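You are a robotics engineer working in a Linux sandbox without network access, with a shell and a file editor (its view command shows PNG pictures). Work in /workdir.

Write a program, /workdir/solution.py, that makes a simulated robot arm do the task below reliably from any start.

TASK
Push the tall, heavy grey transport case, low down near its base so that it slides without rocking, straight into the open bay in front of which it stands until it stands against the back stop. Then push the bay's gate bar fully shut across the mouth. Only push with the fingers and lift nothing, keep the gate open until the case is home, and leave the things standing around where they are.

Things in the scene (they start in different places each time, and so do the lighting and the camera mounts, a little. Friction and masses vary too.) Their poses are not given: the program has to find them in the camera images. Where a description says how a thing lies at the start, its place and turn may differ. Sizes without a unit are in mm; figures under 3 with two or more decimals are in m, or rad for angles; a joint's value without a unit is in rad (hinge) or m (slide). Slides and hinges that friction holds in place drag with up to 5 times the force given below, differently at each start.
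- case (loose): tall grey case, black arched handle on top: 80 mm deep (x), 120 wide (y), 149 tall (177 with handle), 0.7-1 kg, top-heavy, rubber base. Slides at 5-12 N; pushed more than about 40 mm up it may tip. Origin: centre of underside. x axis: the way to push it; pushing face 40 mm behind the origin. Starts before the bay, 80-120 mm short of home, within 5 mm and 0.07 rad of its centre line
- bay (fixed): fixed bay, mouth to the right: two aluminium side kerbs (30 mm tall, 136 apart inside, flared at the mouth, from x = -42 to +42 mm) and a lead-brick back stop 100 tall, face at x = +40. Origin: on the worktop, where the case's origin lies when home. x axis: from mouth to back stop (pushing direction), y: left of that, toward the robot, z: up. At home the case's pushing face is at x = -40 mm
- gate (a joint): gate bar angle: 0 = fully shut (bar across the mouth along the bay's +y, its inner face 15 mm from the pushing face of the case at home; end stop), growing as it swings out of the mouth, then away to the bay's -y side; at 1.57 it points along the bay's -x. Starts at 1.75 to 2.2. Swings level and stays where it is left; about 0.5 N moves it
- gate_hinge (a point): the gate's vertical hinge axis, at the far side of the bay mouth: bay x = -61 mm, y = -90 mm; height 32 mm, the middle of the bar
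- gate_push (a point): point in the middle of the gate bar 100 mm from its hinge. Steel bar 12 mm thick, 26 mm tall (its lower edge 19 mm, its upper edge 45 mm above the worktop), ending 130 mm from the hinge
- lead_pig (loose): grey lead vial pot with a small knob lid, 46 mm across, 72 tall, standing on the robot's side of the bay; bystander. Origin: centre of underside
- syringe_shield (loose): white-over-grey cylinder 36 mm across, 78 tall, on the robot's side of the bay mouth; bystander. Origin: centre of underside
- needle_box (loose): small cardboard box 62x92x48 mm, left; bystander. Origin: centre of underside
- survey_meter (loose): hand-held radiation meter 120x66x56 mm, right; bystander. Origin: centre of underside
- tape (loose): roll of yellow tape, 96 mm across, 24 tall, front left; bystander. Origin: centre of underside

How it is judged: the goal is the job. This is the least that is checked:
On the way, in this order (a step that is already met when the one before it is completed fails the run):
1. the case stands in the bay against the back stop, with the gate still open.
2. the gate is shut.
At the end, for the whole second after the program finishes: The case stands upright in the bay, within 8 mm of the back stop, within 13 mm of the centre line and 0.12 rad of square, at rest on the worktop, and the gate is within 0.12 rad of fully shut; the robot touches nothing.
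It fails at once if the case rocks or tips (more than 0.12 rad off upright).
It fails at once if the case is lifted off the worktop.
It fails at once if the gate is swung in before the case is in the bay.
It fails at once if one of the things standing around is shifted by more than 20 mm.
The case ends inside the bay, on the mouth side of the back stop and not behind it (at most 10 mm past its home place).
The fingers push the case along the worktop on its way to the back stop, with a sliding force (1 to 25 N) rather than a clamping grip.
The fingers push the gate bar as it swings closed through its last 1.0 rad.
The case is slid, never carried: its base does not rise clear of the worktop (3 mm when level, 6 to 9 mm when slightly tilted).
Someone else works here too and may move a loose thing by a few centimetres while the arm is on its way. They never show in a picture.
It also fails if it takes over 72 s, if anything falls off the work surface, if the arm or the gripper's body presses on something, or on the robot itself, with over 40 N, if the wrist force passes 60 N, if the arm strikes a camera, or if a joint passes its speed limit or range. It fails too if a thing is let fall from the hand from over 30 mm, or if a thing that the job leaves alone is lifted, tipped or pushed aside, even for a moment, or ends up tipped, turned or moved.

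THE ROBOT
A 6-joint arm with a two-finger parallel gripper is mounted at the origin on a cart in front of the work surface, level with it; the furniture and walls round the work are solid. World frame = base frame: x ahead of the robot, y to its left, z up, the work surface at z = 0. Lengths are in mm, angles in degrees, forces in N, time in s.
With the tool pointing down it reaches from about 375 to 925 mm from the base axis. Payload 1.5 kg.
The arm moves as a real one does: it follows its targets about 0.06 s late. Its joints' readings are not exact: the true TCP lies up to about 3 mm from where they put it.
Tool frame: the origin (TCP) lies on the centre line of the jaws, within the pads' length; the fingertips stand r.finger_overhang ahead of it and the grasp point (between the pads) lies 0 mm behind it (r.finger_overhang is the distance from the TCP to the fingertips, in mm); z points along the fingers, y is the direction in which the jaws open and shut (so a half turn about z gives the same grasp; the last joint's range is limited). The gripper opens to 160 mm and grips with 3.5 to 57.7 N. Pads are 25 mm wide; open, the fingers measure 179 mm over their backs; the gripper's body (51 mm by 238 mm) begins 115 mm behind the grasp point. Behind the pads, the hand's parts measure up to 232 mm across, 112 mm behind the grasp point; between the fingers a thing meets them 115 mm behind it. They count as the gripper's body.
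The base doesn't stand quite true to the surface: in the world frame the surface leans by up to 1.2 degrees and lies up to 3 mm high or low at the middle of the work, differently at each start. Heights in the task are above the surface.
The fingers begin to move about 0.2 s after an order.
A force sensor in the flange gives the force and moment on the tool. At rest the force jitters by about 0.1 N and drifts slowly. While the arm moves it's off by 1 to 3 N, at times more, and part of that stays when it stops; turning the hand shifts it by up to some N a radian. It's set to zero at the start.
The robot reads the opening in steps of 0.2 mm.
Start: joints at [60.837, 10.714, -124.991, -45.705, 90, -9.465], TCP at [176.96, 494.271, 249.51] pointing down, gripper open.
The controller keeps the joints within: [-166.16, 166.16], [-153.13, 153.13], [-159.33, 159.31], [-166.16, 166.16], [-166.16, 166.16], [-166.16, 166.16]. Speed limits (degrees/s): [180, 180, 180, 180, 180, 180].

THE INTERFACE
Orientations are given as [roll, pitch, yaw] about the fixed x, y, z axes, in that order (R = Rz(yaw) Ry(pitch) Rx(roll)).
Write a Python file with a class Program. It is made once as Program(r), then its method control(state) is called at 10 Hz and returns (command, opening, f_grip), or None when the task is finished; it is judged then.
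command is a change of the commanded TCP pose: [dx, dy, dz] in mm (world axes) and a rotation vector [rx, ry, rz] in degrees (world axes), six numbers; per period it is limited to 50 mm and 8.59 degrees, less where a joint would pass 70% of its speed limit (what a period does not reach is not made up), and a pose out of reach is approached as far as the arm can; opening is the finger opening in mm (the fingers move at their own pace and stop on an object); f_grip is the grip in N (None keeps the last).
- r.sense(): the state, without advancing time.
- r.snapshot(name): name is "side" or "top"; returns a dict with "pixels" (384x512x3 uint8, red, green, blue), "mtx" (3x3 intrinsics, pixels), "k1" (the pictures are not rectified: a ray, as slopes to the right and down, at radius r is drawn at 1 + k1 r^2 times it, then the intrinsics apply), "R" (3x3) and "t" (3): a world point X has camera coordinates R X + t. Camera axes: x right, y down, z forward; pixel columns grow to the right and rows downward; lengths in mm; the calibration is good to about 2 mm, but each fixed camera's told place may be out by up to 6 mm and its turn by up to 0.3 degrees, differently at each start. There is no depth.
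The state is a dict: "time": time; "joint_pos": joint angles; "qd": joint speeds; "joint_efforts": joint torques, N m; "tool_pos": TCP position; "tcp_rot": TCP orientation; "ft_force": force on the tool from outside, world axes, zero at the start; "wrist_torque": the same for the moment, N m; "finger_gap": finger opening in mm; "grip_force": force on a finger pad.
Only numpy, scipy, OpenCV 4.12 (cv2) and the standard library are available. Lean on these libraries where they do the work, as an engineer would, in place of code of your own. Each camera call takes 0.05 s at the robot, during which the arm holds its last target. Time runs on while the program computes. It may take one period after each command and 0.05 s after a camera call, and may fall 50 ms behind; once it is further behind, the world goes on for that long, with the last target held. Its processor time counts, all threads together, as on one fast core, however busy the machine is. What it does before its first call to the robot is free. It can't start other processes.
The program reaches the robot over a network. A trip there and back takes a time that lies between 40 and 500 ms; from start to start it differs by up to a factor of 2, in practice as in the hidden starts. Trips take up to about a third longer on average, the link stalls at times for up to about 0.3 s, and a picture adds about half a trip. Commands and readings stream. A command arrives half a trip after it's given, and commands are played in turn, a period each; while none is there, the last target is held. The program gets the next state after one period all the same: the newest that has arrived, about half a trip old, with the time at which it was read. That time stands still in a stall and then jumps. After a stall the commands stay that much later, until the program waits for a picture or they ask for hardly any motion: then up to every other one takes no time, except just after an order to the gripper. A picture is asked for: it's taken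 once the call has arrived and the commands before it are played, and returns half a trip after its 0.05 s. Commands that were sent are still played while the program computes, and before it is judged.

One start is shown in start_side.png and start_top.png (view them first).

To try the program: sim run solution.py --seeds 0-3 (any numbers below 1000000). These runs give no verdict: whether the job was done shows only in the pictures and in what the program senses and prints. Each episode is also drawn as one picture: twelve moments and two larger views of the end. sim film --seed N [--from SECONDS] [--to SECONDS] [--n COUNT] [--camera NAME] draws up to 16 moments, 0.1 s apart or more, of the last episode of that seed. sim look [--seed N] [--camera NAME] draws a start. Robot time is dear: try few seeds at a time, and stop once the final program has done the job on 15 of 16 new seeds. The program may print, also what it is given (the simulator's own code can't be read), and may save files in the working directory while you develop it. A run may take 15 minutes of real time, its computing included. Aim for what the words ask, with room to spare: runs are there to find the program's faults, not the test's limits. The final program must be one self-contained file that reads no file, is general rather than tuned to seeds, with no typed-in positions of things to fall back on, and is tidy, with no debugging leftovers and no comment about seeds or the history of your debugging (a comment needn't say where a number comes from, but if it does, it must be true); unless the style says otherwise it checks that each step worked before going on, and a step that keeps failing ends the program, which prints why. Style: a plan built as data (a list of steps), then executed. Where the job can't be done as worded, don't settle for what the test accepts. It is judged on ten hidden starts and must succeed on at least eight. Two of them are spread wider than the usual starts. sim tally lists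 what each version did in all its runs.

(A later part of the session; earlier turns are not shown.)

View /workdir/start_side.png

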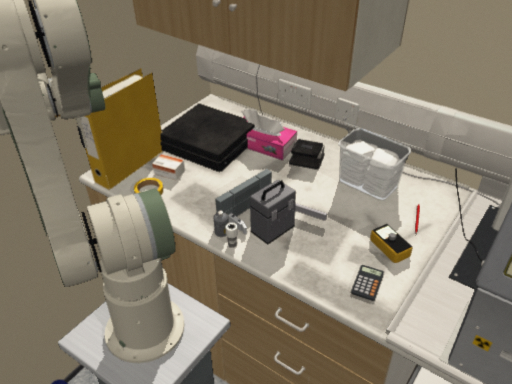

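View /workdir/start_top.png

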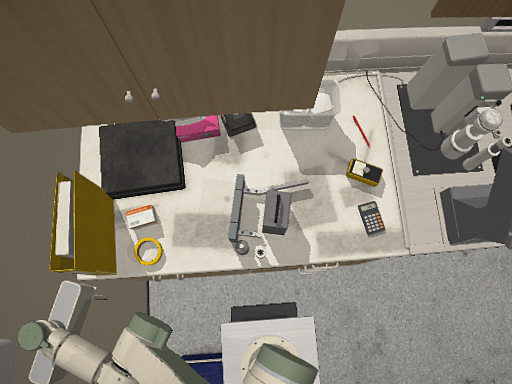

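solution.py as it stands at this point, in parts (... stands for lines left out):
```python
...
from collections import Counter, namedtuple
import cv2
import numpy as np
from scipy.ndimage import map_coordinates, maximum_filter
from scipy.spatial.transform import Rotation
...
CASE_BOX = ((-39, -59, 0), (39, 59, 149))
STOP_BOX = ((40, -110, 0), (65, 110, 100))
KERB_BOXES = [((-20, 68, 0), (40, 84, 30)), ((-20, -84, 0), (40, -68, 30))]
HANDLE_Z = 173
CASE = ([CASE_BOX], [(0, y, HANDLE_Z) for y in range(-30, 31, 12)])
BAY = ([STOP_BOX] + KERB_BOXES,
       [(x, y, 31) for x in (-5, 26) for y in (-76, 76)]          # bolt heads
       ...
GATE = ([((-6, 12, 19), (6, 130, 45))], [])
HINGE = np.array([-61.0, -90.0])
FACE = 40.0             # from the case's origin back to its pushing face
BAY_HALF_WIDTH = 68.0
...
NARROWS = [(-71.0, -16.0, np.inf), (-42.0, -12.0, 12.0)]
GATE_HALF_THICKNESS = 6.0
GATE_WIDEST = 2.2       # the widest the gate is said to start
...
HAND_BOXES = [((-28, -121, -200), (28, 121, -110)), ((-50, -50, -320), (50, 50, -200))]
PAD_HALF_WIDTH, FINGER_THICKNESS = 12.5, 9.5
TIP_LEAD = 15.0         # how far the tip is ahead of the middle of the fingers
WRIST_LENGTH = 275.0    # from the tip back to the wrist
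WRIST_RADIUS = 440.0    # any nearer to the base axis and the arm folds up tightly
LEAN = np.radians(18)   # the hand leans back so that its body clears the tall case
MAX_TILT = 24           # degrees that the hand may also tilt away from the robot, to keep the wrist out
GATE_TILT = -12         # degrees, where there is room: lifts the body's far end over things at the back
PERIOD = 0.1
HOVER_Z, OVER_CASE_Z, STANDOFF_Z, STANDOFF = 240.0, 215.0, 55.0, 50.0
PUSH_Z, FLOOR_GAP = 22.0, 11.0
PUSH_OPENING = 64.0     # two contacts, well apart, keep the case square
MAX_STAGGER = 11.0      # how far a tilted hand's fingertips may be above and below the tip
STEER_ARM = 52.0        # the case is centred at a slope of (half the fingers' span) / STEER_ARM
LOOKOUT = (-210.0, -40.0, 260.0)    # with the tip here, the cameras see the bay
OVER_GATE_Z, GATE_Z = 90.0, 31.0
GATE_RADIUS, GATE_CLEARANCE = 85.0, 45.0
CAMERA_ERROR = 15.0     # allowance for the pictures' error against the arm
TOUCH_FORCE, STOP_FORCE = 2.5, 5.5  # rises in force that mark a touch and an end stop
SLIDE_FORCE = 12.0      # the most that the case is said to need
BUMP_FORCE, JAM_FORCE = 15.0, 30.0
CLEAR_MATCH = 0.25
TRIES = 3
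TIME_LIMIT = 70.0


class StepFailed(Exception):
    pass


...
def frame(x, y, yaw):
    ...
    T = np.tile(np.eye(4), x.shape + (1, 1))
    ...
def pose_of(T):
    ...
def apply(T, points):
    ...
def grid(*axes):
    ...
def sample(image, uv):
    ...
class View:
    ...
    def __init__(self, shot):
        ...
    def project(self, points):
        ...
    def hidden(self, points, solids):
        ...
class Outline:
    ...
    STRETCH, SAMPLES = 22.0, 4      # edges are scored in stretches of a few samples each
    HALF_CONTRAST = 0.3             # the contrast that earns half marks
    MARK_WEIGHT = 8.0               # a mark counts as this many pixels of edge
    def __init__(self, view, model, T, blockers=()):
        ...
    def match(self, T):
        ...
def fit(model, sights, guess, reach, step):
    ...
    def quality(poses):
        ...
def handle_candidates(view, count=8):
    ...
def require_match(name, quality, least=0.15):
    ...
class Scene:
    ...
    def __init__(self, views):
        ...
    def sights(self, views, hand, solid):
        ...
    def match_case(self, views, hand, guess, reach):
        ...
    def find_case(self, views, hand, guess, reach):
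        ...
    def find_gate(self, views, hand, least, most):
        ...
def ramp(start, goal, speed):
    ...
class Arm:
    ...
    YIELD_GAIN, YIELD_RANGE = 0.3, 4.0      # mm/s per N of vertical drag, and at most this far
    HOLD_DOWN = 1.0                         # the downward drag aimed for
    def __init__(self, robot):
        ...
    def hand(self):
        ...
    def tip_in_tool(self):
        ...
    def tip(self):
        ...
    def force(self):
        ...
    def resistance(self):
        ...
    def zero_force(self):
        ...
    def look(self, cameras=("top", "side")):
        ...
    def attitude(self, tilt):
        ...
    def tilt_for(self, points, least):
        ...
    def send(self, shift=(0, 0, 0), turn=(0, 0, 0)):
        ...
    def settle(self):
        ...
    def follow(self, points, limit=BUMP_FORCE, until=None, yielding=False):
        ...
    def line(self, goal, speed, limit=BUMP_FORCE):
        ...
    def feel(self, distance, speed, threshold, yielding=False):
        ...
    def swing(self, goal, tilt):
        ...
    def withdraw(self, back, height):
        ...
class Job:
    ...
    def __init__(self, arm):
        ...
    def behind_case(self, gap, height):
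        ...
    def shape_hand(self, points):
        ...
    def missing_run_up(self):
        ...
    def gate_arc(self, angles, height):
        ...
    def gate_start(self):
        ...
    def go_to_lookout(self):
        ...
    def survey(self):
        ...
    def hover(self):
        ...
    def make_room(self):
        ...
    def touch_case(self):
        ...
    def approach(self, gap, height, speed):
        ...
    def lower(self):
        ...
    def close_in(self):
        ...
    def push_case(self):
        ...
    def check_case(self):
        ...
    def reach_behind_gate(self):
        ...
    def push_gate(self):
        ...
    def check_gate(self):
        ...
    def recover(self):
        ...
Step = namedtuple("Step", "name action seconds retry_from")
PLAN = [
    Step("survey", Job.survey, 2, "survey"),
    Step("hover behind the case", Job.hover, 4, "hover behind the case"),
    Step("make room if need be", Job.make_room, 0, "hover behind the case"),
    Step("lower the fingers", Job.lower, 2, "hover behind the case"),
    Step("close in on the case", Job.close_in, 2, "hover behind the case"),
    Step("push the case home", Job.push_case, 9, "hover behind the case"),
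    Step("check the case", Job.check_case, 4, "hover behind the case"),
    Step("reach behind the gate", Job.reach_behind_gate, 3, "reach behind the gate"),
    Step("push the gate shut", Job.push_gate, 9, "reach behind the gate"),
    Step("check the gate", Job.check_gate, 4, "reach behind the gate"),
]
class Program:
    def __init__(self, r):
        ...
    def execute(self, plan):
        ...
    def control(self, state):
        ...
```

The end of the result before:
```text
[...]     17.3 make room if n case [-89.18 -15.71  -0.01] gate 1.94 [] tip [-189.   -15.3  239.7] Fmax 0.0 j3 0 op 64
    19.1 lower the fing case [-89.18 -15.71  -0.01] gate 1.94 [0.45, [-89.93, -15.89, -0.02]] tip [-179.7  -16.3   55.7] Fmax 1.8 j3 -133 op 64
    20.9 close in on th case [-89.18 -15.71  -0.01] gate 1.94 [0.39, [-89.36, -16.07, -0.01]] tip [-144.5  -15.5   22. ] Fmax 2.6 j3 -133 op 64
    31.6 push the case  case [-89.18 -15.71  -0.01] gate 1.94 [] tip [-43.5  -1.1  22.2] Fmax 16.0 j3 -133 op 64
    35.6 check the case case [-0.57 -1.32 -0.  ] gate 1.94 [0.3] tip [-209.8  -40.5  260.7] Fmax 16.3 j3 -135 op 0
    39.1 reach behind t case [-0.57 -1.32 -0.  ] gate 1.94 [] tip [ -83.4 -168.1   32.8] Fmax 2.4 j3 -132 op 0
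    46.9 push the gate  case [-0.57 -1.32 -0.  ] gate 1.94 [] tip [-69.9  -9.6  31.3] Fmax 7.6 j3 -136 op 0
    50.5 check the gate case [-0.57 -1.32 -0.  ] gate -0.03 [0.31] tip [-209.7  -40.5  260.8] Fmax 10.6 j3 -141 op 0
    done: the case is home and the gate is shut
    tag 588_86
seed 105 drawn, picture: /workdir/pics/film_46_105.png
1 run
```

```bash
cd /workdir; sed -i 's/^TIME_LIMIT = 70.0/TIME_LIMIT = 69.5/' solution.py; sed -n '1,62p;225,600p' solution.py; awk 'length>120' solution.py; sim film --seed 19 --from 20 --to 31 --n 6 --camera side
```

View /workdir/pics/film_45_19.png

```text
"""Slide the transport case into its bay, then push the gate shut.

The bay, case and gate are found by fitting box outlines to the two camera pictures.
The job is the list PLAN, run step by step. Lengths are in mm, angles in rad, forces in N.
Unless named otherwise, positions are in the bay's frame.
"""
from collections import Counter, namedtuple

import cv2
import numpy as np
from scipy.ndimage import map_coordinates, maximum_filter
from scipy.spatial.transform import Rotation

# Models: boxes as (low corner, high corner), and points that look dark.
CASE_BOX = ((-39, -59, 0), (39, 59, 149))
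STOP_BOX = ((40, -110, 0), (65, 110, 100))
KERB_BOXES = [((-20, 68, 0), (40, 84, 30)), ((-20, -84, 0), (40, -68, 30))]
HANDLE_Z = 173
CASE = ([CASE_BOX], [(0, y, HANDLE_Z) for y in range(-30, 31, 12)])
BAY = ([STOP_BOX] + KERB_BOXES,
       [(x, y, 31) for x in (-5, 26) for y in (-76, 76)]          # bolt heads
       + [(x, y, 100) for x in (47, 58) for y in (-55, 55)])      # joints between bricks
GATE = ([((-6, 12, 19), (6, 130, 45))], [])
HINGE = np.array([-61.0, -90.0])
FACE = 40.0             # from the case's origin back to its pushing face
BAY_HALF_WIDTH = 68.0
# What the case's front must pass: (x, least and most y of the case there) for the hinge post and the kerbs' ends.
NARROWS = [(-71.0, -16.0, np.inf), (-42.0, -12.0, 12.0)]
GATE_HALF_THICKNESS = 6.0
GATE_WIDEST = 2.2       # the widest the gate is said to start

# The hand, in the tool frame. "The tip" is the middle of the fingertips' leading edges.
HAND_BOXES = [((-28, -121, -200), (28, 121, -110)), ((-50, -50, -320), (50, 50, -200))]
PAD_HALF_WIDTH, FINGER_THICKNESS = 12.5, 9.5
TIP_LEAD = 15.0         # how far the tip is ahead of the middle of the fingers
WRIST_LENGTH = 275.0    # from the tip back to the wrist
WRIST_RADIUS = 440.0    # any nearer to the base axis and the arm folds up tightly
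LEAN = np.radians(18)   # the hand leans back so that its body clears the tall case
MAX_TILT = 24           # degrees that the hand may also tilt away from the robot, to keep the wrist out
GATE_TILT = -12         # degrees, where there is room: lifts the body's far end over things at the back

PERIOD = 0.1
HOVER_Z, OVER_CASE_Z, STANDOFF_Z, STANDOFF = 240.0, 215.0, 55.0, 50.0
PUSH_Z, FLOOR_GAP = 22.0, 11.0
PUSH_OPENING = 64.0     # two contacts, well apart, keep the case square
MAX_STAGGER = 11.0      # how far a tilted hand's fingertips may be above and below the tip
STEER_ARM = 52.0        # the case is centred at a slope of (half the fingers' span) / STEER_ARM
LOOKOUT = (-210.0, -40.0, 260.0)    # with the tip here, the cameras see the bay
OVER_GATE_Z, GATE_Z = 90.0, 31.0
GATE_RADIUS, GATE_CLEARANCE = 85.0, 45.0
CAMERA_ERROR = 15.0     # allowance for the pictures' error against the arm
TOUCH_FORCE, STOP_FORCE = 2.5, 5.5  # rises in force that mark a touch and an end stop
SLIDE_FORCE = 12.0      # the most that the case is said to need
BUMP_FORCE, JAM_FORCE = 15.0, 30.0
CLEAR_MATCH = 0.25
TRIES = 3
TIME_LIMIT = 69.5


class StepFailed(Exception):
    pass

        self.gate = None

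        shifted, _ = fit(CASE, [(side, bay, [])], self.case, (30, 30, 0), (3, 3, 1))
        case = bay @ frame(*shifted)
        guess = case @ np.linalg.inv(frame(*self.case))
        trim, quality = fit(BAY, [(side, guess, [(CASE_BOX, case)])], (0, 0, 0), (6, 6, 0.02), (3, 3, 0.02))
        require_match("bay from the side", quality)
        self.frames = {"top": bay, "side": guess @ frame(*trim)}
        self.bay = frame(*(0.7 * pose_of(bay) + 0.3 * pose_of(self.frames["side"])))

    def sights(self, views, hand, solid):
        box, T = solid
        return [(view, self.frames[name], [(box, self.frames[name] @ T)] + [(part, hand) for part in HAND_BOXES])
                for name, view in views.items()]

    def match_case(self, views, hand, guess, reach):
        return fit(CASE, self.sights(views, hand, (STOP_BOX, np.eye(4))), guess, reach, (3, 3, 0.04))

    def find_case(self, views, hand, guess, reach):
        case, quality = self.match_case(views, hand, guess, reach)
        require_match("case", quality)
        self.case = case

    def find_gate(self, views, hand, least, most):
        sights = self.sights(views, hand, (CASE_BOX, frame(*self.case)))
        pose, quality = max((fit(GATE, sights, (*HINGE, angle), (0, 0, 0.1), (1, 1, 0.02))
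                             for angle in np.arange(least + 0.1, most, 0.2)), key=lambda found: found[1])
        require_match("gate", quality, 0.1)
        self.gate = pose[2]


# ---------------------------------------------------------------- motion

def ramp(start, goal, speed):
    """Points, one a period, of a straight move that eases in and out at a mean speed."""
    span = np.subtract(goal, start)
    beats = np.arange(1, max(2, np.ceil(np.linalg.norm(span) / speed / PERIOD)) + 1)
    pace = np.minimum(np.minimum(beats, beats[::-1]), 4)
    return start + np.outer(np.cumsum(pace) / pace.sum(), span)


class Arm:
    """Moves of the tip in the bay's frame. Each move is a generator of commands."""

    YIELD_GAIN, YIELD_RANGE = 0.3, 4.0      # mm/s per N of vertical drag, and at most this far
    HOLD_DOWN = 1.0                         # the downward drag aimed for

    def __init__(self, robot):
        self.robot = robot
        self.state = None
        self.opening = PUSH_OPENING
        self.bay = np.eye(4)
        self.facing = 1                     # 1 to push into the bay, -1 to push out of it
        self.target = None                  # where the commands sent so far will bring the tip
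        self.tare = np.zeros(3)
        self.give = 0.0                     # height given up to vertical drag

    def hand(self):
        T = np.eye(4)
        T[:3, :3] = Rotation.from_euler("xyz", self.state["tcp_rot"], degrees=True).as_matrix()
        T[:3, 3] = self.state["tool_pos"]
        return T

    def tip_in_tool(self):
        return np.array([self.facing * PAD_HALF_WIDTH, 0, self.robot.finger_overhang])

    def tip(self):
        return apply(np.linalg.inv(self.bay) @ self.hand(), [self.tip_in_tool()])[0]

    def force(self):
        return self.bay[:3, :3].T @ (self.state["ft_force"] - self.tare)

    def resistance(self):
        return -self.facing * self.force()[0]

    def zero_force(self):
        self.tare, self.give = np.array(self.state["ft_force"]), 0.0

    def look(self, cameras=("top", "side")):
        return {name: View(self.robot.snapshot(name)) for name in cameras}

    def attitude(self, tilt):
        """The hand's working orientation: both fingertips in one plane across the bay."""
        in_bay = Rotation.from_euler("xyx", [np.pi, -self.facing * LEAN, tilt])
        return Rotation.from_matrix(self.bay[:3, :3]) * in_bay

    def tilt_for(self, points, least):
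        """The smallest tilt, from least degrees up, that keeps the wrist well out at all the points."""
        for tilt in np.radians(np.arange(least, MAX_TILT + 1)):
            wrists = apply(self.bay, points) - self.attitude(tilt).apply([0, 0, WRIST_LENGTH])
            if np.hypot(*wrists.T[:2]).min() >= WRIST_RADIUS:
                break
        return tilt

    def send(self, shift=(0, 0, 0), turn=(0, 0, 0)):
        yield np.r_[shift, np.degrees(turn)], self.opening, None

    def settle(self):
        """Wait until every command has been played and the arm is at rest."""
        yield from self.send()
        self.robot.snapshot("top")          # returns only after the commands before it
        for _ in range(20):
            yield from self.send()
            if np.abs(self.state["qd"]).max() < 0.5:
                break

    def follow(self, points, limit=BUMP_FORCE, until=None, yielding=False):
        """Send the tip through points, one a period; True if until() ended the move.

        When yielding, the tip's height gives way so that it neither lifts nor jams what it pushes.
        """
        read_at = -np.inf
        for point in points:
            while until and self.state["time"] == read_at:      # never feel for a thing on stale readings
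                yield from self.send()
            if until and until():
                return True
            force = self.force()
            if np.linalg.norm(force) > limit:
                raise StepFailed(f"blocked at {np.round(self.tip())} by {np.linalg.norm(force):.0f} N")
            if yielding and self.state["time"] > read_at:
                rise = self.YIELD_GAIN * PERIOD * min(force[2] - self.HOLD_DOWN, 3.0)
                self.give = np.clip(self.give + rise, -self.YIELD_RANGE, self.YIELD_RANGE)
            read_at = self.state["time"]
            point = point + [0, 0, self.give * yielding]
            step, self.target = point - self.target, point
            yield from self.send(self.bay[:3, :3] @ step)
        return False

    def line(self, goal, speed, limit=BUMP_FORCE):
        yield from self.follow(ramp(self.target, goal, speed), limit)

    def feel(self, distance, speed, threshold, yielding=False):
        """Advance along x until the resistance passes a threshold; returns the tip's x there, or None."""
        start = self.target - [0, 0, self.give * yielding]
        felt = yield from self.follow(ramp(start, start + [self.facing * distance, 0, 0], speed), JAM_FORCE,
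                                      lambda: self.resistance() > threshold, yielding)
        return self.tip()[0] if felt else None

    def swing(self, goal, tilt):
        """Swing the tip round the base to a goal through free air, turning the hand to its attitude."""
        start, attitude = self.hand(), self.attitude(tilt)
        ends = np.array([start[:3, 3], apply(self.bay, [goal])[0] - attitude.apply(self.tip_in_tool())])
        turn = (attitude * Rotation.from_matrix(start[:3, :3]).inv()).as_rotvec()
        periods = 6 + round(max(np.linalg.norm(ends[1] - ends[0]) / 25, np.linalg.norm(turn) / 0.05))
        shares = (1 - np.cos(np.linspace(0, np.pi, periods + 1))) / 2
        radius, bearing, z = (np.interp(shares, (0, 1), pair) for pair in (
            np.hypot(ends[:, 0], ends[:, 1]), np.arctan2(ends[:, 1], ends[:, 0]), ends[:, 2]))
        path = np.c_[radius * np.cos(bearing), radius * np.sin(bearing), z]
        for shift, share in zip(np.diff(path, axis=0), np.diff(shares)):
            yield from self.send(shift, share * turn)
        yield from self.settle()
        self.target = self.tip()
        if np.linalg.norm(self.target - goal) > 25:
            raise StepFailed(f"cannot reach {np.round(goal)}")

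    def withdraw(self, back, height):
        """Back away from whatever the fingers touch, then rise."""
        yield from self.line(self.target - [self.facing * back, 0, 0], 50, limit=np.inf)
        yield from self.line([*self.target[:2], height], 150, limit=np.inf)
        yield from self.settle()


# ---------------------------------------------------------------- the job

class Job:
    """The steps of the plan. Each one checks its own result and raises StepFailed if it is wrong."""

    def __init__(self, arm):
        self.arm = arm
        self.scene = None
        self.push_z = PUSH_Z
        self.half_span = PUSH_OPENING / 2 + FINGER_THICKNESS
        self.looked_again = False
        self.home_x = -FACE         # the tip's x with the case at home; measured by touch

    def behind_case(self, gap, height):
        """The tip point in line with the middle of the case's face, a gap before a finger touches it."""
        x, y, yaw = self.scene.case
        back = FACE * np.cos(yaw) + self.half_span * abs(np.tan(yaw)) + gap
        return np.array([x - self.arm.facing * back, y - self.arm.facing * FACE * np.sin(yaw), height])

    def shape_hand(self, points):
        """Choose the opening and the pushing height for work at these points; returns the hand's tilt."""
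        tilt = self.arm.tilt_for(points, 0)
        self.half_span = min(PUSH_OPENING / 2 + FINGER_THICKNESS, MAX_STAGGER / max(np.sin(tilt), 1e-3))
        self.push_z = max(PUSH_Z, FLOOR_GAP + self.half_span * np.sin(tilt) + 2 * PAD_HALF_WIDTH * np.sin(LEAN))
        self.arm.opening = 2 * (self.half_span - FINGER_THICKNESS)
        return tilt

    def missing_run_up(self):
        """How much further back the case would have to stand to be steered past the narrows."""
        x, y, _ = self.scene.case
        misses = [(at, max(least - y, y - most)) for at, least, most in NARROWS]
        return max([x + FACE - at + miss * STEER_ARM / self.half_span for at, miss in misses if miss > 0], default=0)

    def gate_arc(self, angles, height):
        """Tip points that keep the middle of the fingers on a circle round the hinge."""
        x = HINGE[0] + self.home_x + FACE + TIP_LEAD - GATE_RADIUS * np.sin(angles)
        return np.stack(np.broadcast_arrays(x, HINGE[1] + GATE_RADIUS * np.cos(angles), height), -1)

    def gate_start(self):
        return max(self.scene.gate, GATE_WIDEST) + GATE_CLEARANCE / GATE_RADIUS

    def go_to_lookout(self):
        points = np.vstack([LOOKOUT, self.gate_arc(np.linspace(0, np.pi, 7), GATE_Z)])
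        self.arm.opening = 0.0
        yield from self.arm.swing(LOOKOUT, self.arm.tilt_for(points, GATE_TILT))

    def survey(self):
        yield from self.arm.send()
        views = self.arm.look()
        self.scene = Scene(views)
        self.scene.find_gate(views, self.arm.hand(), 1.6, 2.5)
        self.arm.bay = self.scene.bay

    def hover(self):
        """Go above the pushing place and look again, as the case may have been moved meanwhile."""
        arm, scene = self.arm, self.scene
        arm.facing = 1
        tilt = self.shape_hand([self.behind_case(STANDOFF, 0), (-FACE, 0, 0)])
        yield from arm.swing(self.behind_case(STANDOFF + 10, HOVER_Z), tilt)
        scene.find_case(arm.look(), arm.hand(), scene.case, (48, 48, 0.24))
        yield from arm.swing(self.behind_case(STANDOFF + 10, HOVER_Z), tilt)

    def make_room(self):
        """If the case has been moved too far off line to be steered in, push it back out a little first."""
        arm, distance = self.arm, self.missing_run_up()
        if distance <= 0:
            return
        arm.facing = -1
        tilt = self.shape_hand([self.behind_case(-distance, 0)])
        x, y, _ = self.behind_case(CAMERA_ERROR, 0)
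        room = BAY_HALF_WIDTH - self.half_span - 12
        y = np.clip(y, -room, room)
        yield from arm.swing((x, y, OVER_CASE_Z), tilt)
        arm.zero_force()
        yield from arm.line((x, y, OVER_CASE_Z / 2), 120)
        yield from arm.line((x, y, self.push_z), 70)
        yield from arm.settle()
        arm.zero_force()
        yield from self.touch_case()
        yield from arm.follow(ramp(arm.target, arm.target - [distance + 12, 0, 0], 18), JAM_FORCE, yielding=True)
        yield from arm.withdraw(20, OVER_CASE_Z)
        yield from self.hover()
        if self.missing_run_up() > 0:
            raise StepFailed("the case is still too far off the bay's centre line")

    def touch_case(self):
        if (yield from self.arm.feel(2 * CAMERA_ERROR + 8, 10, TOUCH_FORCE)) is None:
            raise StepFailed("did not feel the case")

    def approach(self, gap, height, speed):
        """Move in behind the case and check that it still stands where it was seen."""
        arm, scene = self.arm, self.scene
        arm.zero_force()
        yield from arm.line(self.behind_case(gap, height), speed)
        yield from arm.settle()
        case, quality = scene.match_case(arm.look(["top"]), arm.hand(), scene.case, (48, 48, 0.16))
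        # From here the elbow can hide the case, so only a clear match counts, and only once.
        if quality > CLEAR_MATCH and not self.looked_again and np.any(np.abs(case - scene.case) > (7, 7, 0.1)):
            self.looked_again = True
            raise StepFailed("the case seems to have been moved")

    def lower(self):
        yield from self.approach(STANDOFF, STANDOFF_Z, 130)

    def close_in(self):
        yield from self.approach(CAMERA_ERROR, self.push_z, 50)

    def push_case(self):
        """Feel for the case, slide it on to the centre line and nearly home, then feel for the back stop."""
        arm = self.arm
        arm.zero_force()
        yield from self.touch_case()

        start = arm.target
        path = ramp(start, [max(start[0], -FACE - CAMERA_ERROR), 0, self.push_z], 15)
        centred = np.minimum((path[:, 0] - start[0]) * self.half_span / STEER_ARM, abs(start[1]))
        path[:, 1] = start[1] - np.sign(start[1]) * centred
        yield from arm.follow(path, JAM_FORCE, yielding=True)
        yield from arm.settle()

        threshold = min(arm.resistance(), SLIDE_FORCE) + STOP_FORCE
        if (yield from arm.feel(2 * CAMERA_ERROR + 12, 6, threshold, yielding=True)) is None:
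            raise StepFailed("did not feel the back stop")
        yield from arm.settle()
        self.home_x = arm.tip()[0]

    def check_case(self):
        arm, scene = self.arm, self.scene
        yield from arm.withdraw(60, OVER_GATE_Z)
        yield from self.go_to_lookout()
        scene.find_case(arm.look(), arm.hand(), (-15, 0, 0), (24, 18, 0.12))
        x, y, yaw = scene.case
        if x < -6 or abs(y) > 12 or abs(yaw) > 0.11:
            raise StepFailed(f"the case is not home: x {x:.0f} mm, y {y:.0f} mm, turned {yaw:.2f} rad")

    def reach_behind_gate(self):
        arm = self.arm
        arm.zero_force()
        yield from arm.line(self.gate_arc(self.gate_start(), OVER_GATE_Z), 150)
        yield from arm.line(self.gate_arc(self.gate_start(), GATE_Z), 45)

    def push_gate(self):
        arm = self.arm
        shut_x = self.home_x + FACE + HINGE[0] - GATE_HALF_THICKNESS
        last = np.arcsin((TIP_LEAD + GATE_HALF_THICKNESS + 5) / GATE_RADIUS)     # 5 mm short of shut
        yield from arm.follow(self.gate_arc(ramp([self.gate_start()], [last], 0.45)[:, 0], GATE_Z))
        yield from arm.settle()
        x = yield from arm.feel(16, 4, arm.resistance() + STOP_FORCE)
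        if x is None:
            raise StepFailed("did not feel the gate's end stop")
        if x < shut_x - 4:
            raise StepFailed(f"the gate stopped {shut_x - x:.0f} mm short of shut")

    def check_gate(self):
        arm, scene = self.arm, self.scene
        yield from arm.withdraw(40, OVER_GATE_Z)
        yield from self.go_to_lookout()
        scene.find_gate(arm.look(), arm.hand(), -0.1, 2.5)
        if scene.gate > 0.11:
            raise StepFailed(f"the gate stands {scene.gate:.2f} rad open")

    def recover(self):
        """Take the fingers clear of everything."""
        if self.arm.target is not None and self.arm.target[2] < OVER_CASE_Z - 10:
            yield from self.arm.withdraw(25, HOVER_Z)


# After a failed step the arm withdraws and the plan resumes at retry_from, if there is time for that.
Step = namedtuple("Step", "name action seconds retry_from")
PLAN = [
    Step("survey", Job.survey, 2, "survey"),
    Step("hover behind the case", Job.hover, 4, "hover behind the case"),
    Step("make room if need be", Job.make_room, 0, "hover behind the case"),
    Step("lower the fingers", Job.lower, 2, "hover behind the case"),
    Step("close in on the case", Job.close_in, 2, "hover behind the case"),
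    Step("push the case home", Job.push_case, 9, "hover behind the case"),
    Step("check the case", Job.check_case, 4, "hover behind the case"),
    Step("reach behind the gate", Job.reach_behind_gate, 3, "reach behind the gate"),
    Step("push the gate shut", Job.push_gate, 9, "reach behind the gate"),
    Step("check the gate", Job.check_gate, 4, "reach behind the gate"),
]


class Program:
    def __init__(self, r):
        self.arm = Arm(r)
        self.job = Job(self.arm)
        self.commands = self.execute(PLAN)

    def execute(self, plan):
        names, failures, index = [step.name for step in plan], Counter(), 0
        while index < len(plan):
            step = plan[index]
            try:
                yield from step.action(self.job)
                index += 1
            except StepFailed as why:
                print(f"{step.name}: {why}")
                yield from self.job.recover()
                failures[step.name] += 1
                index = names.index(step.retry_from)
                if failures[step.name] == TRIES:
                    print(f"giving up: '{step.name}' failed {TRIES} times")
                    return
                if self.arm.state["time"] + sum(s.seconds for s in plan[index:]) > TIME_LIMIT:
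                    print("giving up: no time left to try again")
                    return
        print("done: the case is home and the gate is shut")

    def control(self, state):
        self.arm.state = state
        if state["time"] > TIME_LIMIT:
            print("giving up: out of time")
picture: /workdir/pics/part_2_19.png
```

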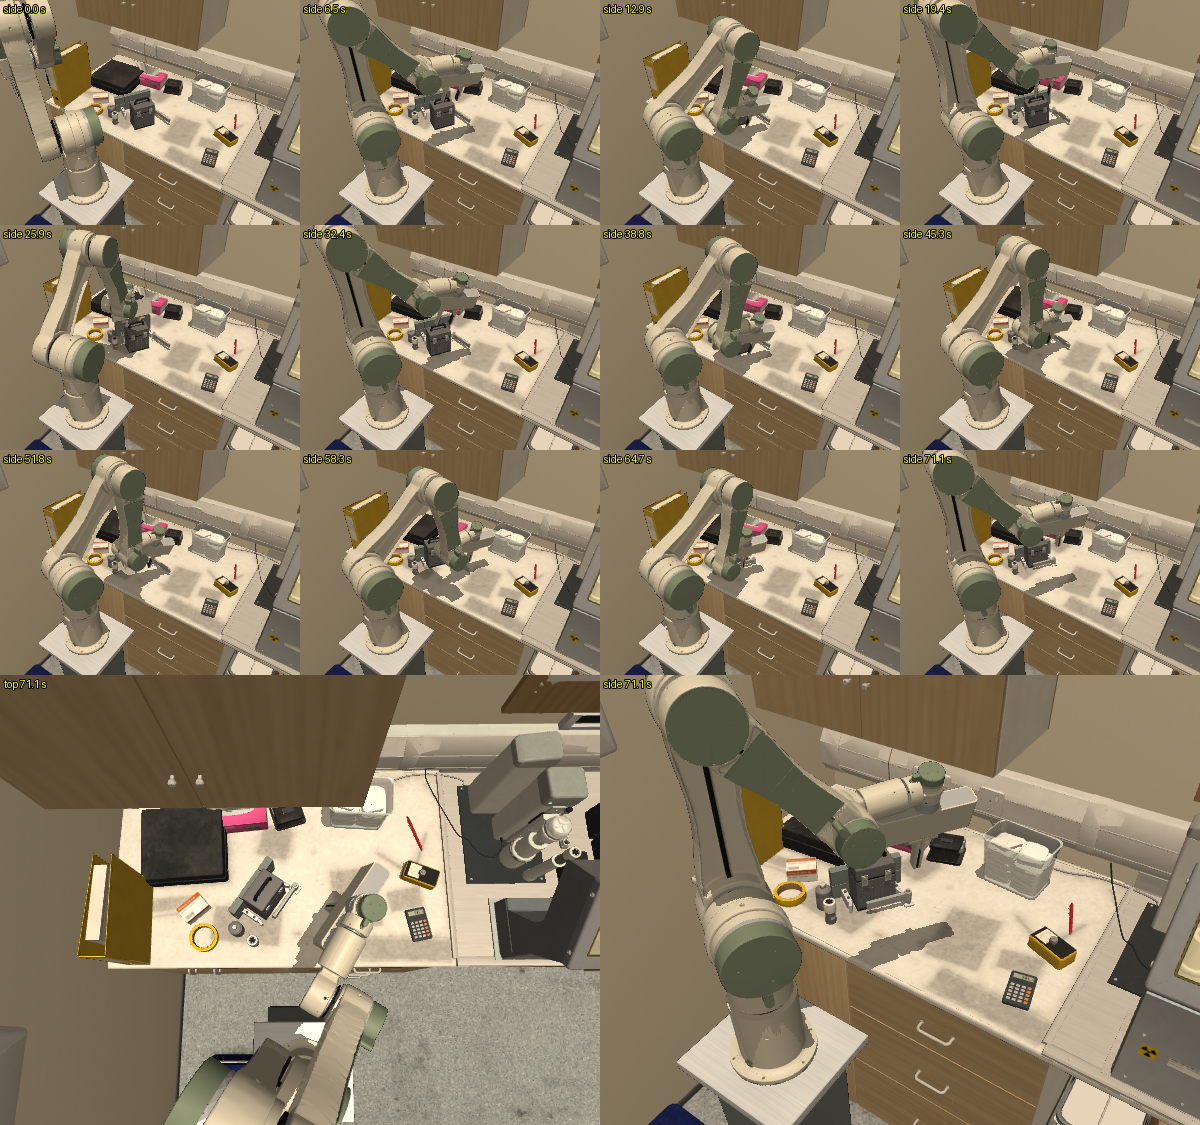

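```bash
cd /workdir; sim run solution.py --seeds 500-515 | cut -c1-150 | grep -v '  printed:'; python3 - <<'E'
import cv2,glob,os
T=[]
for k in range(500,516):
    f=max(glob.glob('pics/film_*_%d.png'%k),key=os.path.getmtime);im=cv2.imread(f)
    a=cv2.resize(im[830:1000,140:480],None,fx=1.45,fy=1.45,interpolation=cv2.INTER_CUBIC)
    b=cv2.resize(im[830:1000,770:1110],None,fx=1.45,fy=1.45,interpolation=cv2.INTER_CUBIC)
    cv2.putText(a,str(k),(4,18),0,.6,(0,0,255),2);T.append(cv2.hconcat([a,b]))
cv2.imwrite('z.png',cv2.vconcat([cv2.hconcat(T[i:i+2]) for i in range(0,16,2)]))
E
sim tally
```

View /workdir/z.png

```text
seed 500: ran (43.79 s, 1.92 s of it while the program computed)
  peaks (forces smoothed over 0.04 s; joint_speed as a share of its limit): {'wrist_N': 19.95, 'joint_speed': 0.34}
    done: the case is home and the gate is shut
seed 501: ran (45.11 s, 2.08 s of it while the program computed)
  peaks (forces smoothed over 0.04 s; joint_speed as a share of its limit): {'wrist_N': 16.27, 'joint_speed': 0.27}
    done: the case is home and the gate is shut
seed 502: ran (43.93 s, 2.08 s of it while the program computed)
  peaks (forces smoothed over 0.04 s; joint_speed as a share of its limit): {'wrist_N': 19.69, 'joint_speed': 0.33}
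    done: the case is home and the gate is shut
seed 503: ran (42.62 s, 2.01 s of it while the program computed)
  peaks (forces smoothed over 0.04 s; joint_speed as a share of its limit): {'wrist_N': 15.82, 'joint_speed': 0.31}
    done: the case is home and the gate is shut
seed 504: ran (44.37 s, 2.6 s of it while the program computed)
  peaks (forces smoothed over 0.04 s; joint_speed as a share of its limit): {'wrist_N': 13.34, 'joint_speed': 0.26}
    done: the case is home and the gate is shut
seed 505: ran (41.6 s, 2.18 s of it while the program computed)
  peaks (forces smoothed over 0.04 s; joint_speed as a share of its limit): {'wrist_N': 12.68, 'joint_speed': 0.27}
    done: the case is home and the gate is shut
seed 506: ran (43.33 s, 1.82 s of it while the program computed)
  peaks (forces smoothed over 0.04 s; joint_speed as a share of its limit): {'wrist_N': 11.77, 'joint_speed': 0.29}
    done: the case is home and the gate is shut
seed 507: ran (44.43 s, 2.01 s of it while the program computed)
  peaks (forces smoothed over 0.04 s; joint_speed as a share of its limit): {'wrist_N': 19.47, 'joint_speed': 0.32}
    done: the case is home and the gate is shut
seed 508: ran (43.52 s, 2.27 s of it while the program computed)
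  peaks (forces smoothed over 0.04 s; joint_speed as a share of its limit): {'wrist_N': 20.37, 'joint_speed': 0.38}
    done: the case is home and the gate is shut
seed 509: ran (43.14 s, 2.16 s of it while the program computed)
  peaks (forces smoothed over 0.04 s; joint_speed as a share of its limit): {'wrist_N': 18.39, 'joint_speed': 0.36}
    done: the case is home and the gate is shut
seed 510: ran (46.86 s, 2.17 s of it while the program computed)
  peaks (forces smoothed over 0.04 s; joint_speed as a share of its limit): {'wrist_N': 17.79, 'joint_speed': 0.27}
    done: the case is home and the gate is shut
seed 511: ran (46.52 s, 2.53 s of it while the program computed)
  peaks (forces smoothed over 0.04 s; joint_speed as a share of its limit): {'wrist_N': 15.33, 'joint_speed': 0.26}
    done: the case is home and the gate is shut
seed 512: ran (44.33 s, 2.4 s of it while the program computed)
  peaks (forces smoothed over 0.04 s; joint_speed as a share of its limit): {'wrist_N': 17.63, 'joint_speed': 0.35}
    done: the case is home and the gate is shut
seed 513: ran (44.9 s, 1.83 s of it while the program computed)
  peaks (forces smoothed over 0.04 s; joint_speed as a share of its limit): {'wrist_N': 16.48, 'joint_speed': 0.36}
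    done: the case is home and the gate is shut
seed 514: ran (43.11 s, 2.31 s of it while the program computed)
  peaks (forces smoothed over 0.04 s; joint_speed as a share of its limit): {'wrist_N': 14.16, 'joint_speed': 0.29}
    done: the case is home and the gate is shut
seed 515: ran (45.56 s, 2.44 s of it while the program computed)
  peaks (forces smoothed over 0.04 s; joint_speed as a share of its limit): {'wrist_N': 13.43, 'joint_speed': 0.27}
    done: the case is home and the gate is shut
seed 500 drawn, picture: /workdir/pics/film_62_500.png
seed 501 drawn, picture: /workdir/pics/film_62_501.png
seed 502 drawn, picture: /workdir/pics/film_62_502.png
seed 503 drawn, picture: /workdir/pics/film_62_503.png
seed 504 drawn, picture: /workdir/pics/film_62_504.png
seed 505 drawn, picture: /workdir/pics/film_62_505.png
seed 506 drawn, picture: /workdir/pics/film_62_506.png
seed 507 drawn, picture: /workdir/pics/film_62_507.png
seed 508 drawn, picture: /workdir/pics/film_62_508.png
seed 509 drawn, picture: /workdir/pics/film_62_509.png
seed 510 drawn, picture: /workdir/pics/film_62_510.png
seed 511 drawn, picture: /workdir/pics/film_62_511.png
seed 512 drawn, picture: /workdir/pics/film_62_512.png
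seed 513 drawn, picture: /workdir/pics/film_62_513.png
seed 514 drawn, picture: /workdir/pics/film_62_514.png
seed 515 drawn, picture: /workdir/pics/film_62_515.png
16 run
version 1, grab.py: 2 runs, on seeds 0-1; peak wrist force 0 N, highest fall 0 mm, largest shift of a thing to be left alone 0 mm
version 2, grab.py: 22 runs, on seeds 2-23; peak wrist force 0 N, highest fall 0 mm, largest shift of a thing to be left alone 0 mm
version 3, exp.py: 2 runs, on seeds 9-10; peak wrist force 29 N, highest fall 0 mm, largest shift of a thing to be left alone 0 mm
version 4, dev.py: 4 runs, on seeds 0-3; peak wrist force 35 N, highest fall 0 mm, largest shift of a thing to be left alone 0 mm
version 5, dev.py: 4 runs, on seeds 16-19; peak wrist force 22 N, highest fall 0 mm, largest shift of a thing to be left alone 0 mm
version 6, dev.py: 8 runs, on seeds 100-107; peak wrist force 23 N, highest fall 0 mm, largest shift of a thing to be left alone 0 mm
version 7, dev2.py: 2 runs, on seeds 102-103; peak wrist force 33 N, highest fall 0 mm, largest shift of a thing to be left alone 0 mm
version 8, dev2.py: 2 runs, on seeds 19,105; peak wrist force 25 N, highest fall 0 mm, largest shift of a thing to be left alone 0 mm
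version 9, solution.py as it stands: 16 runs, on seeds 500-515; peak wrist force 20 N, highest fall 0 mm, largest shift of a thing to be left alone 0 mm
```

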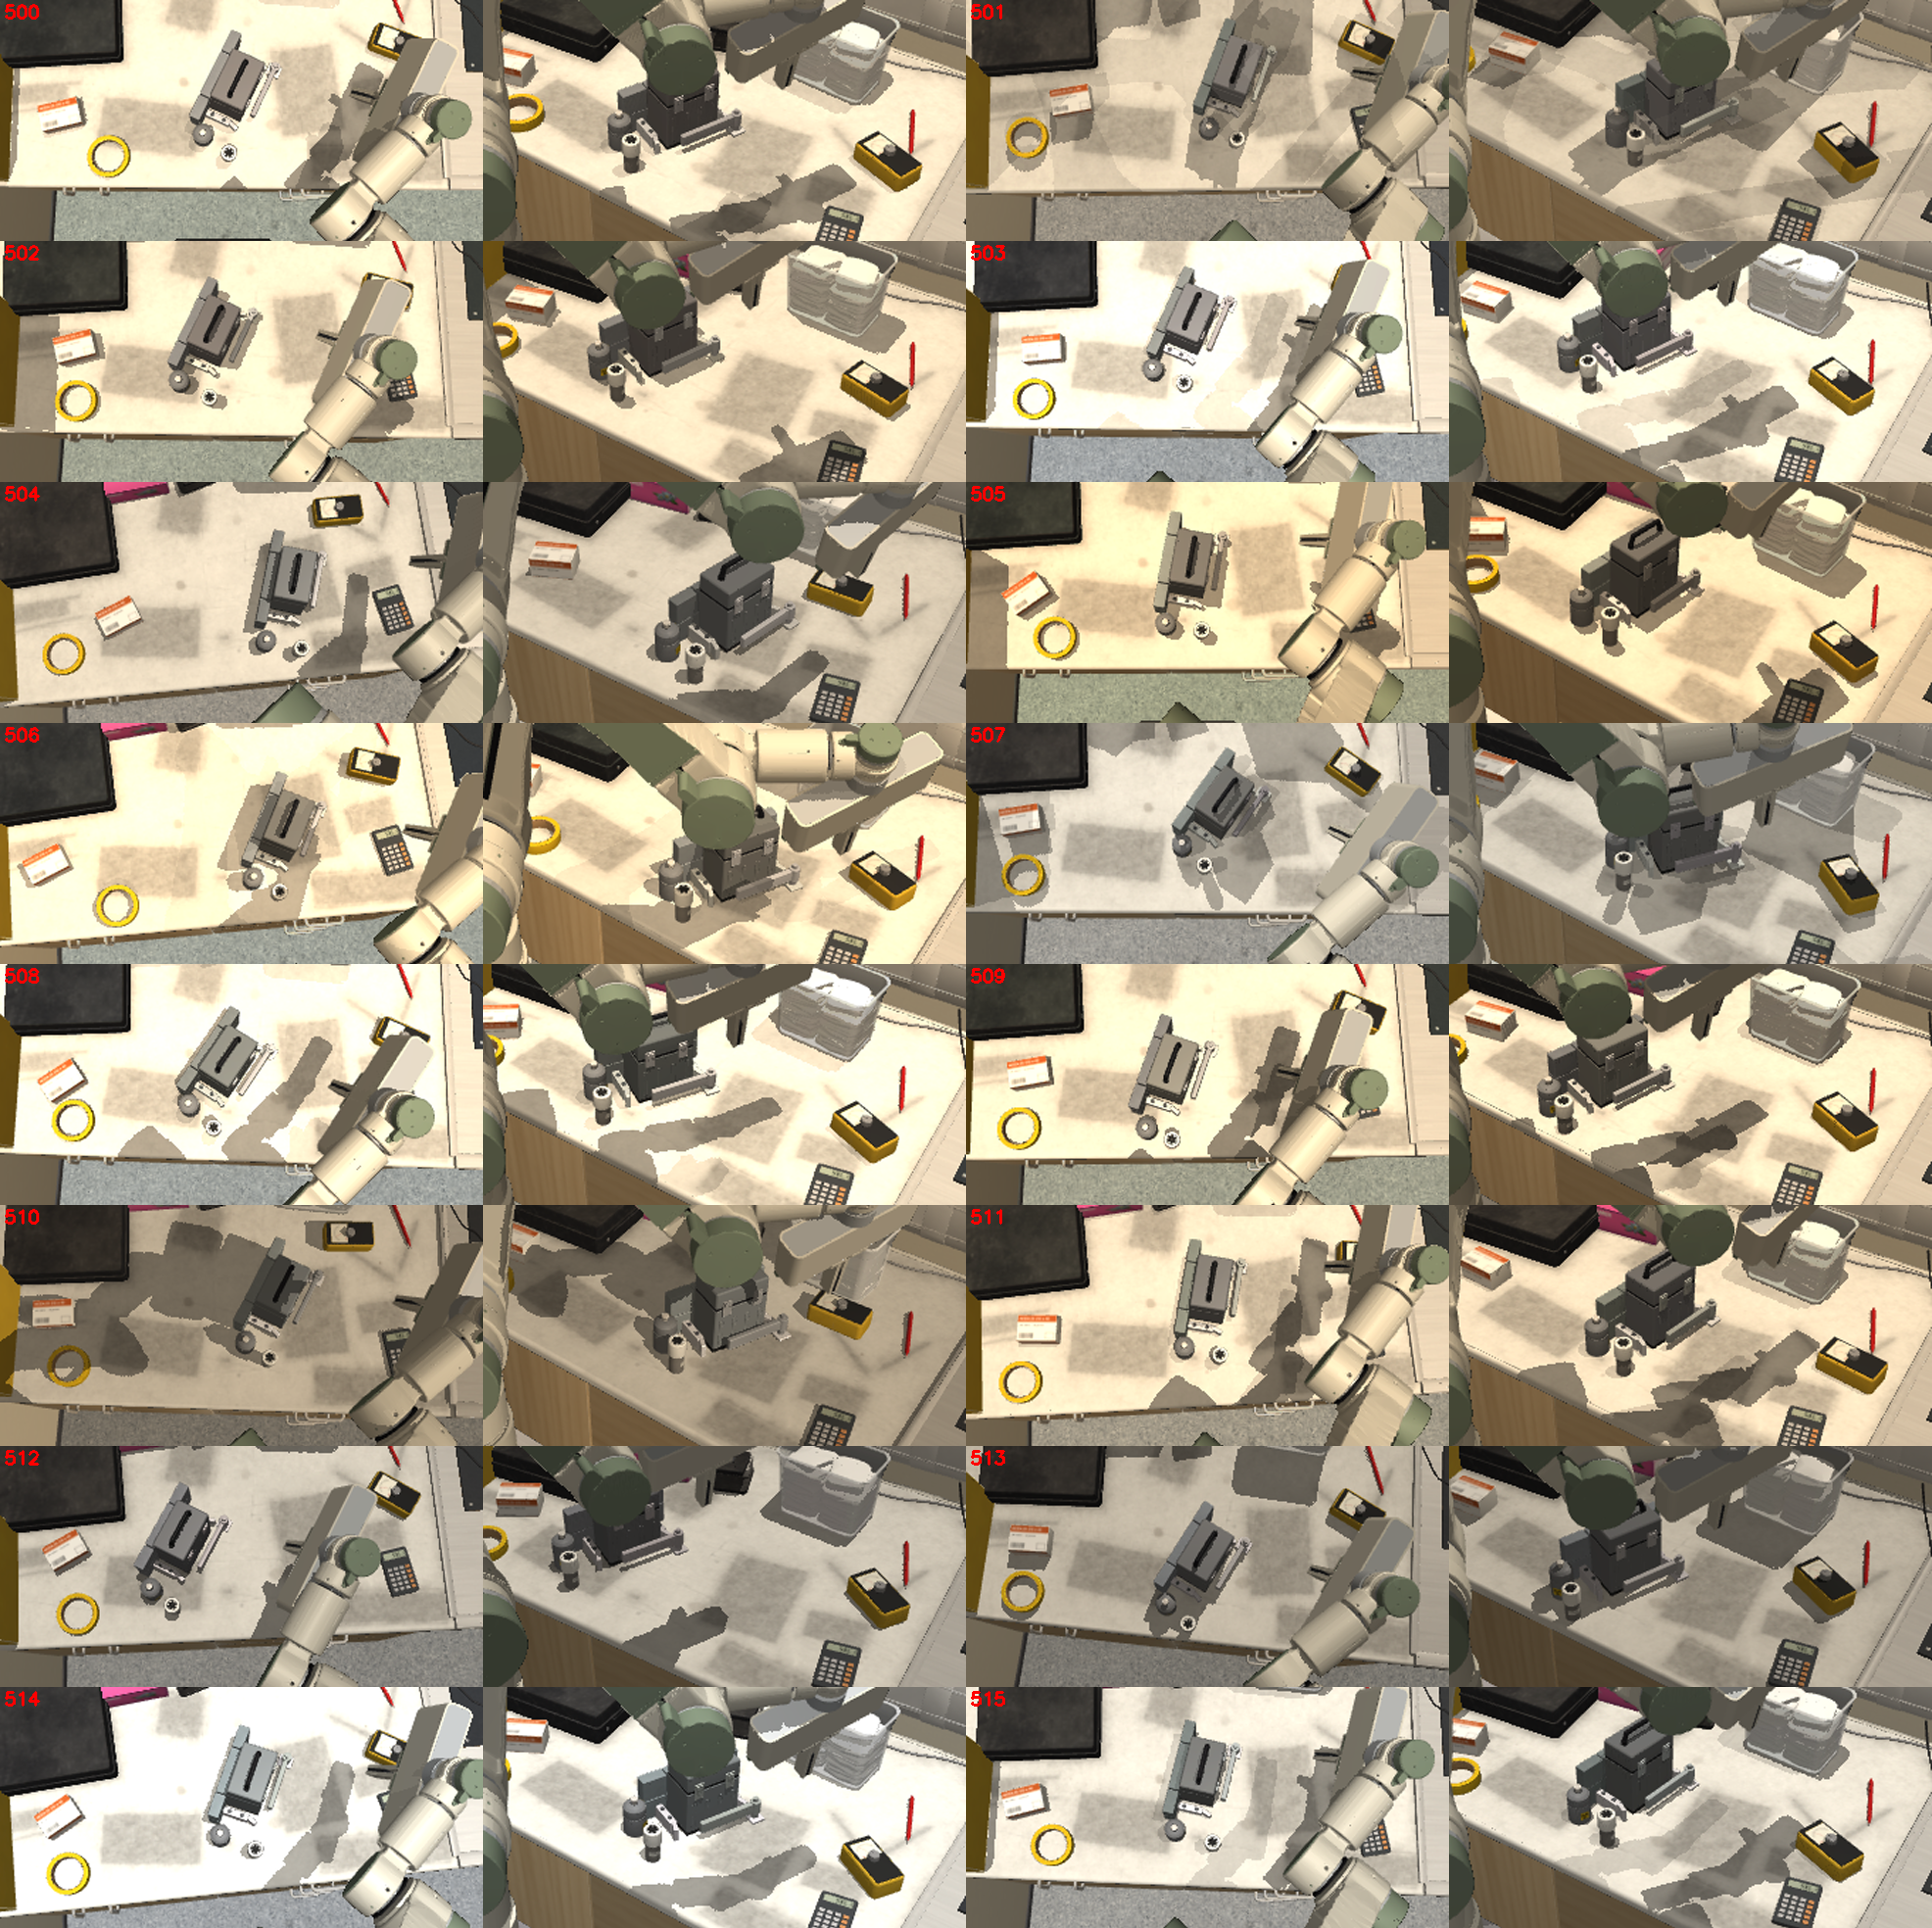

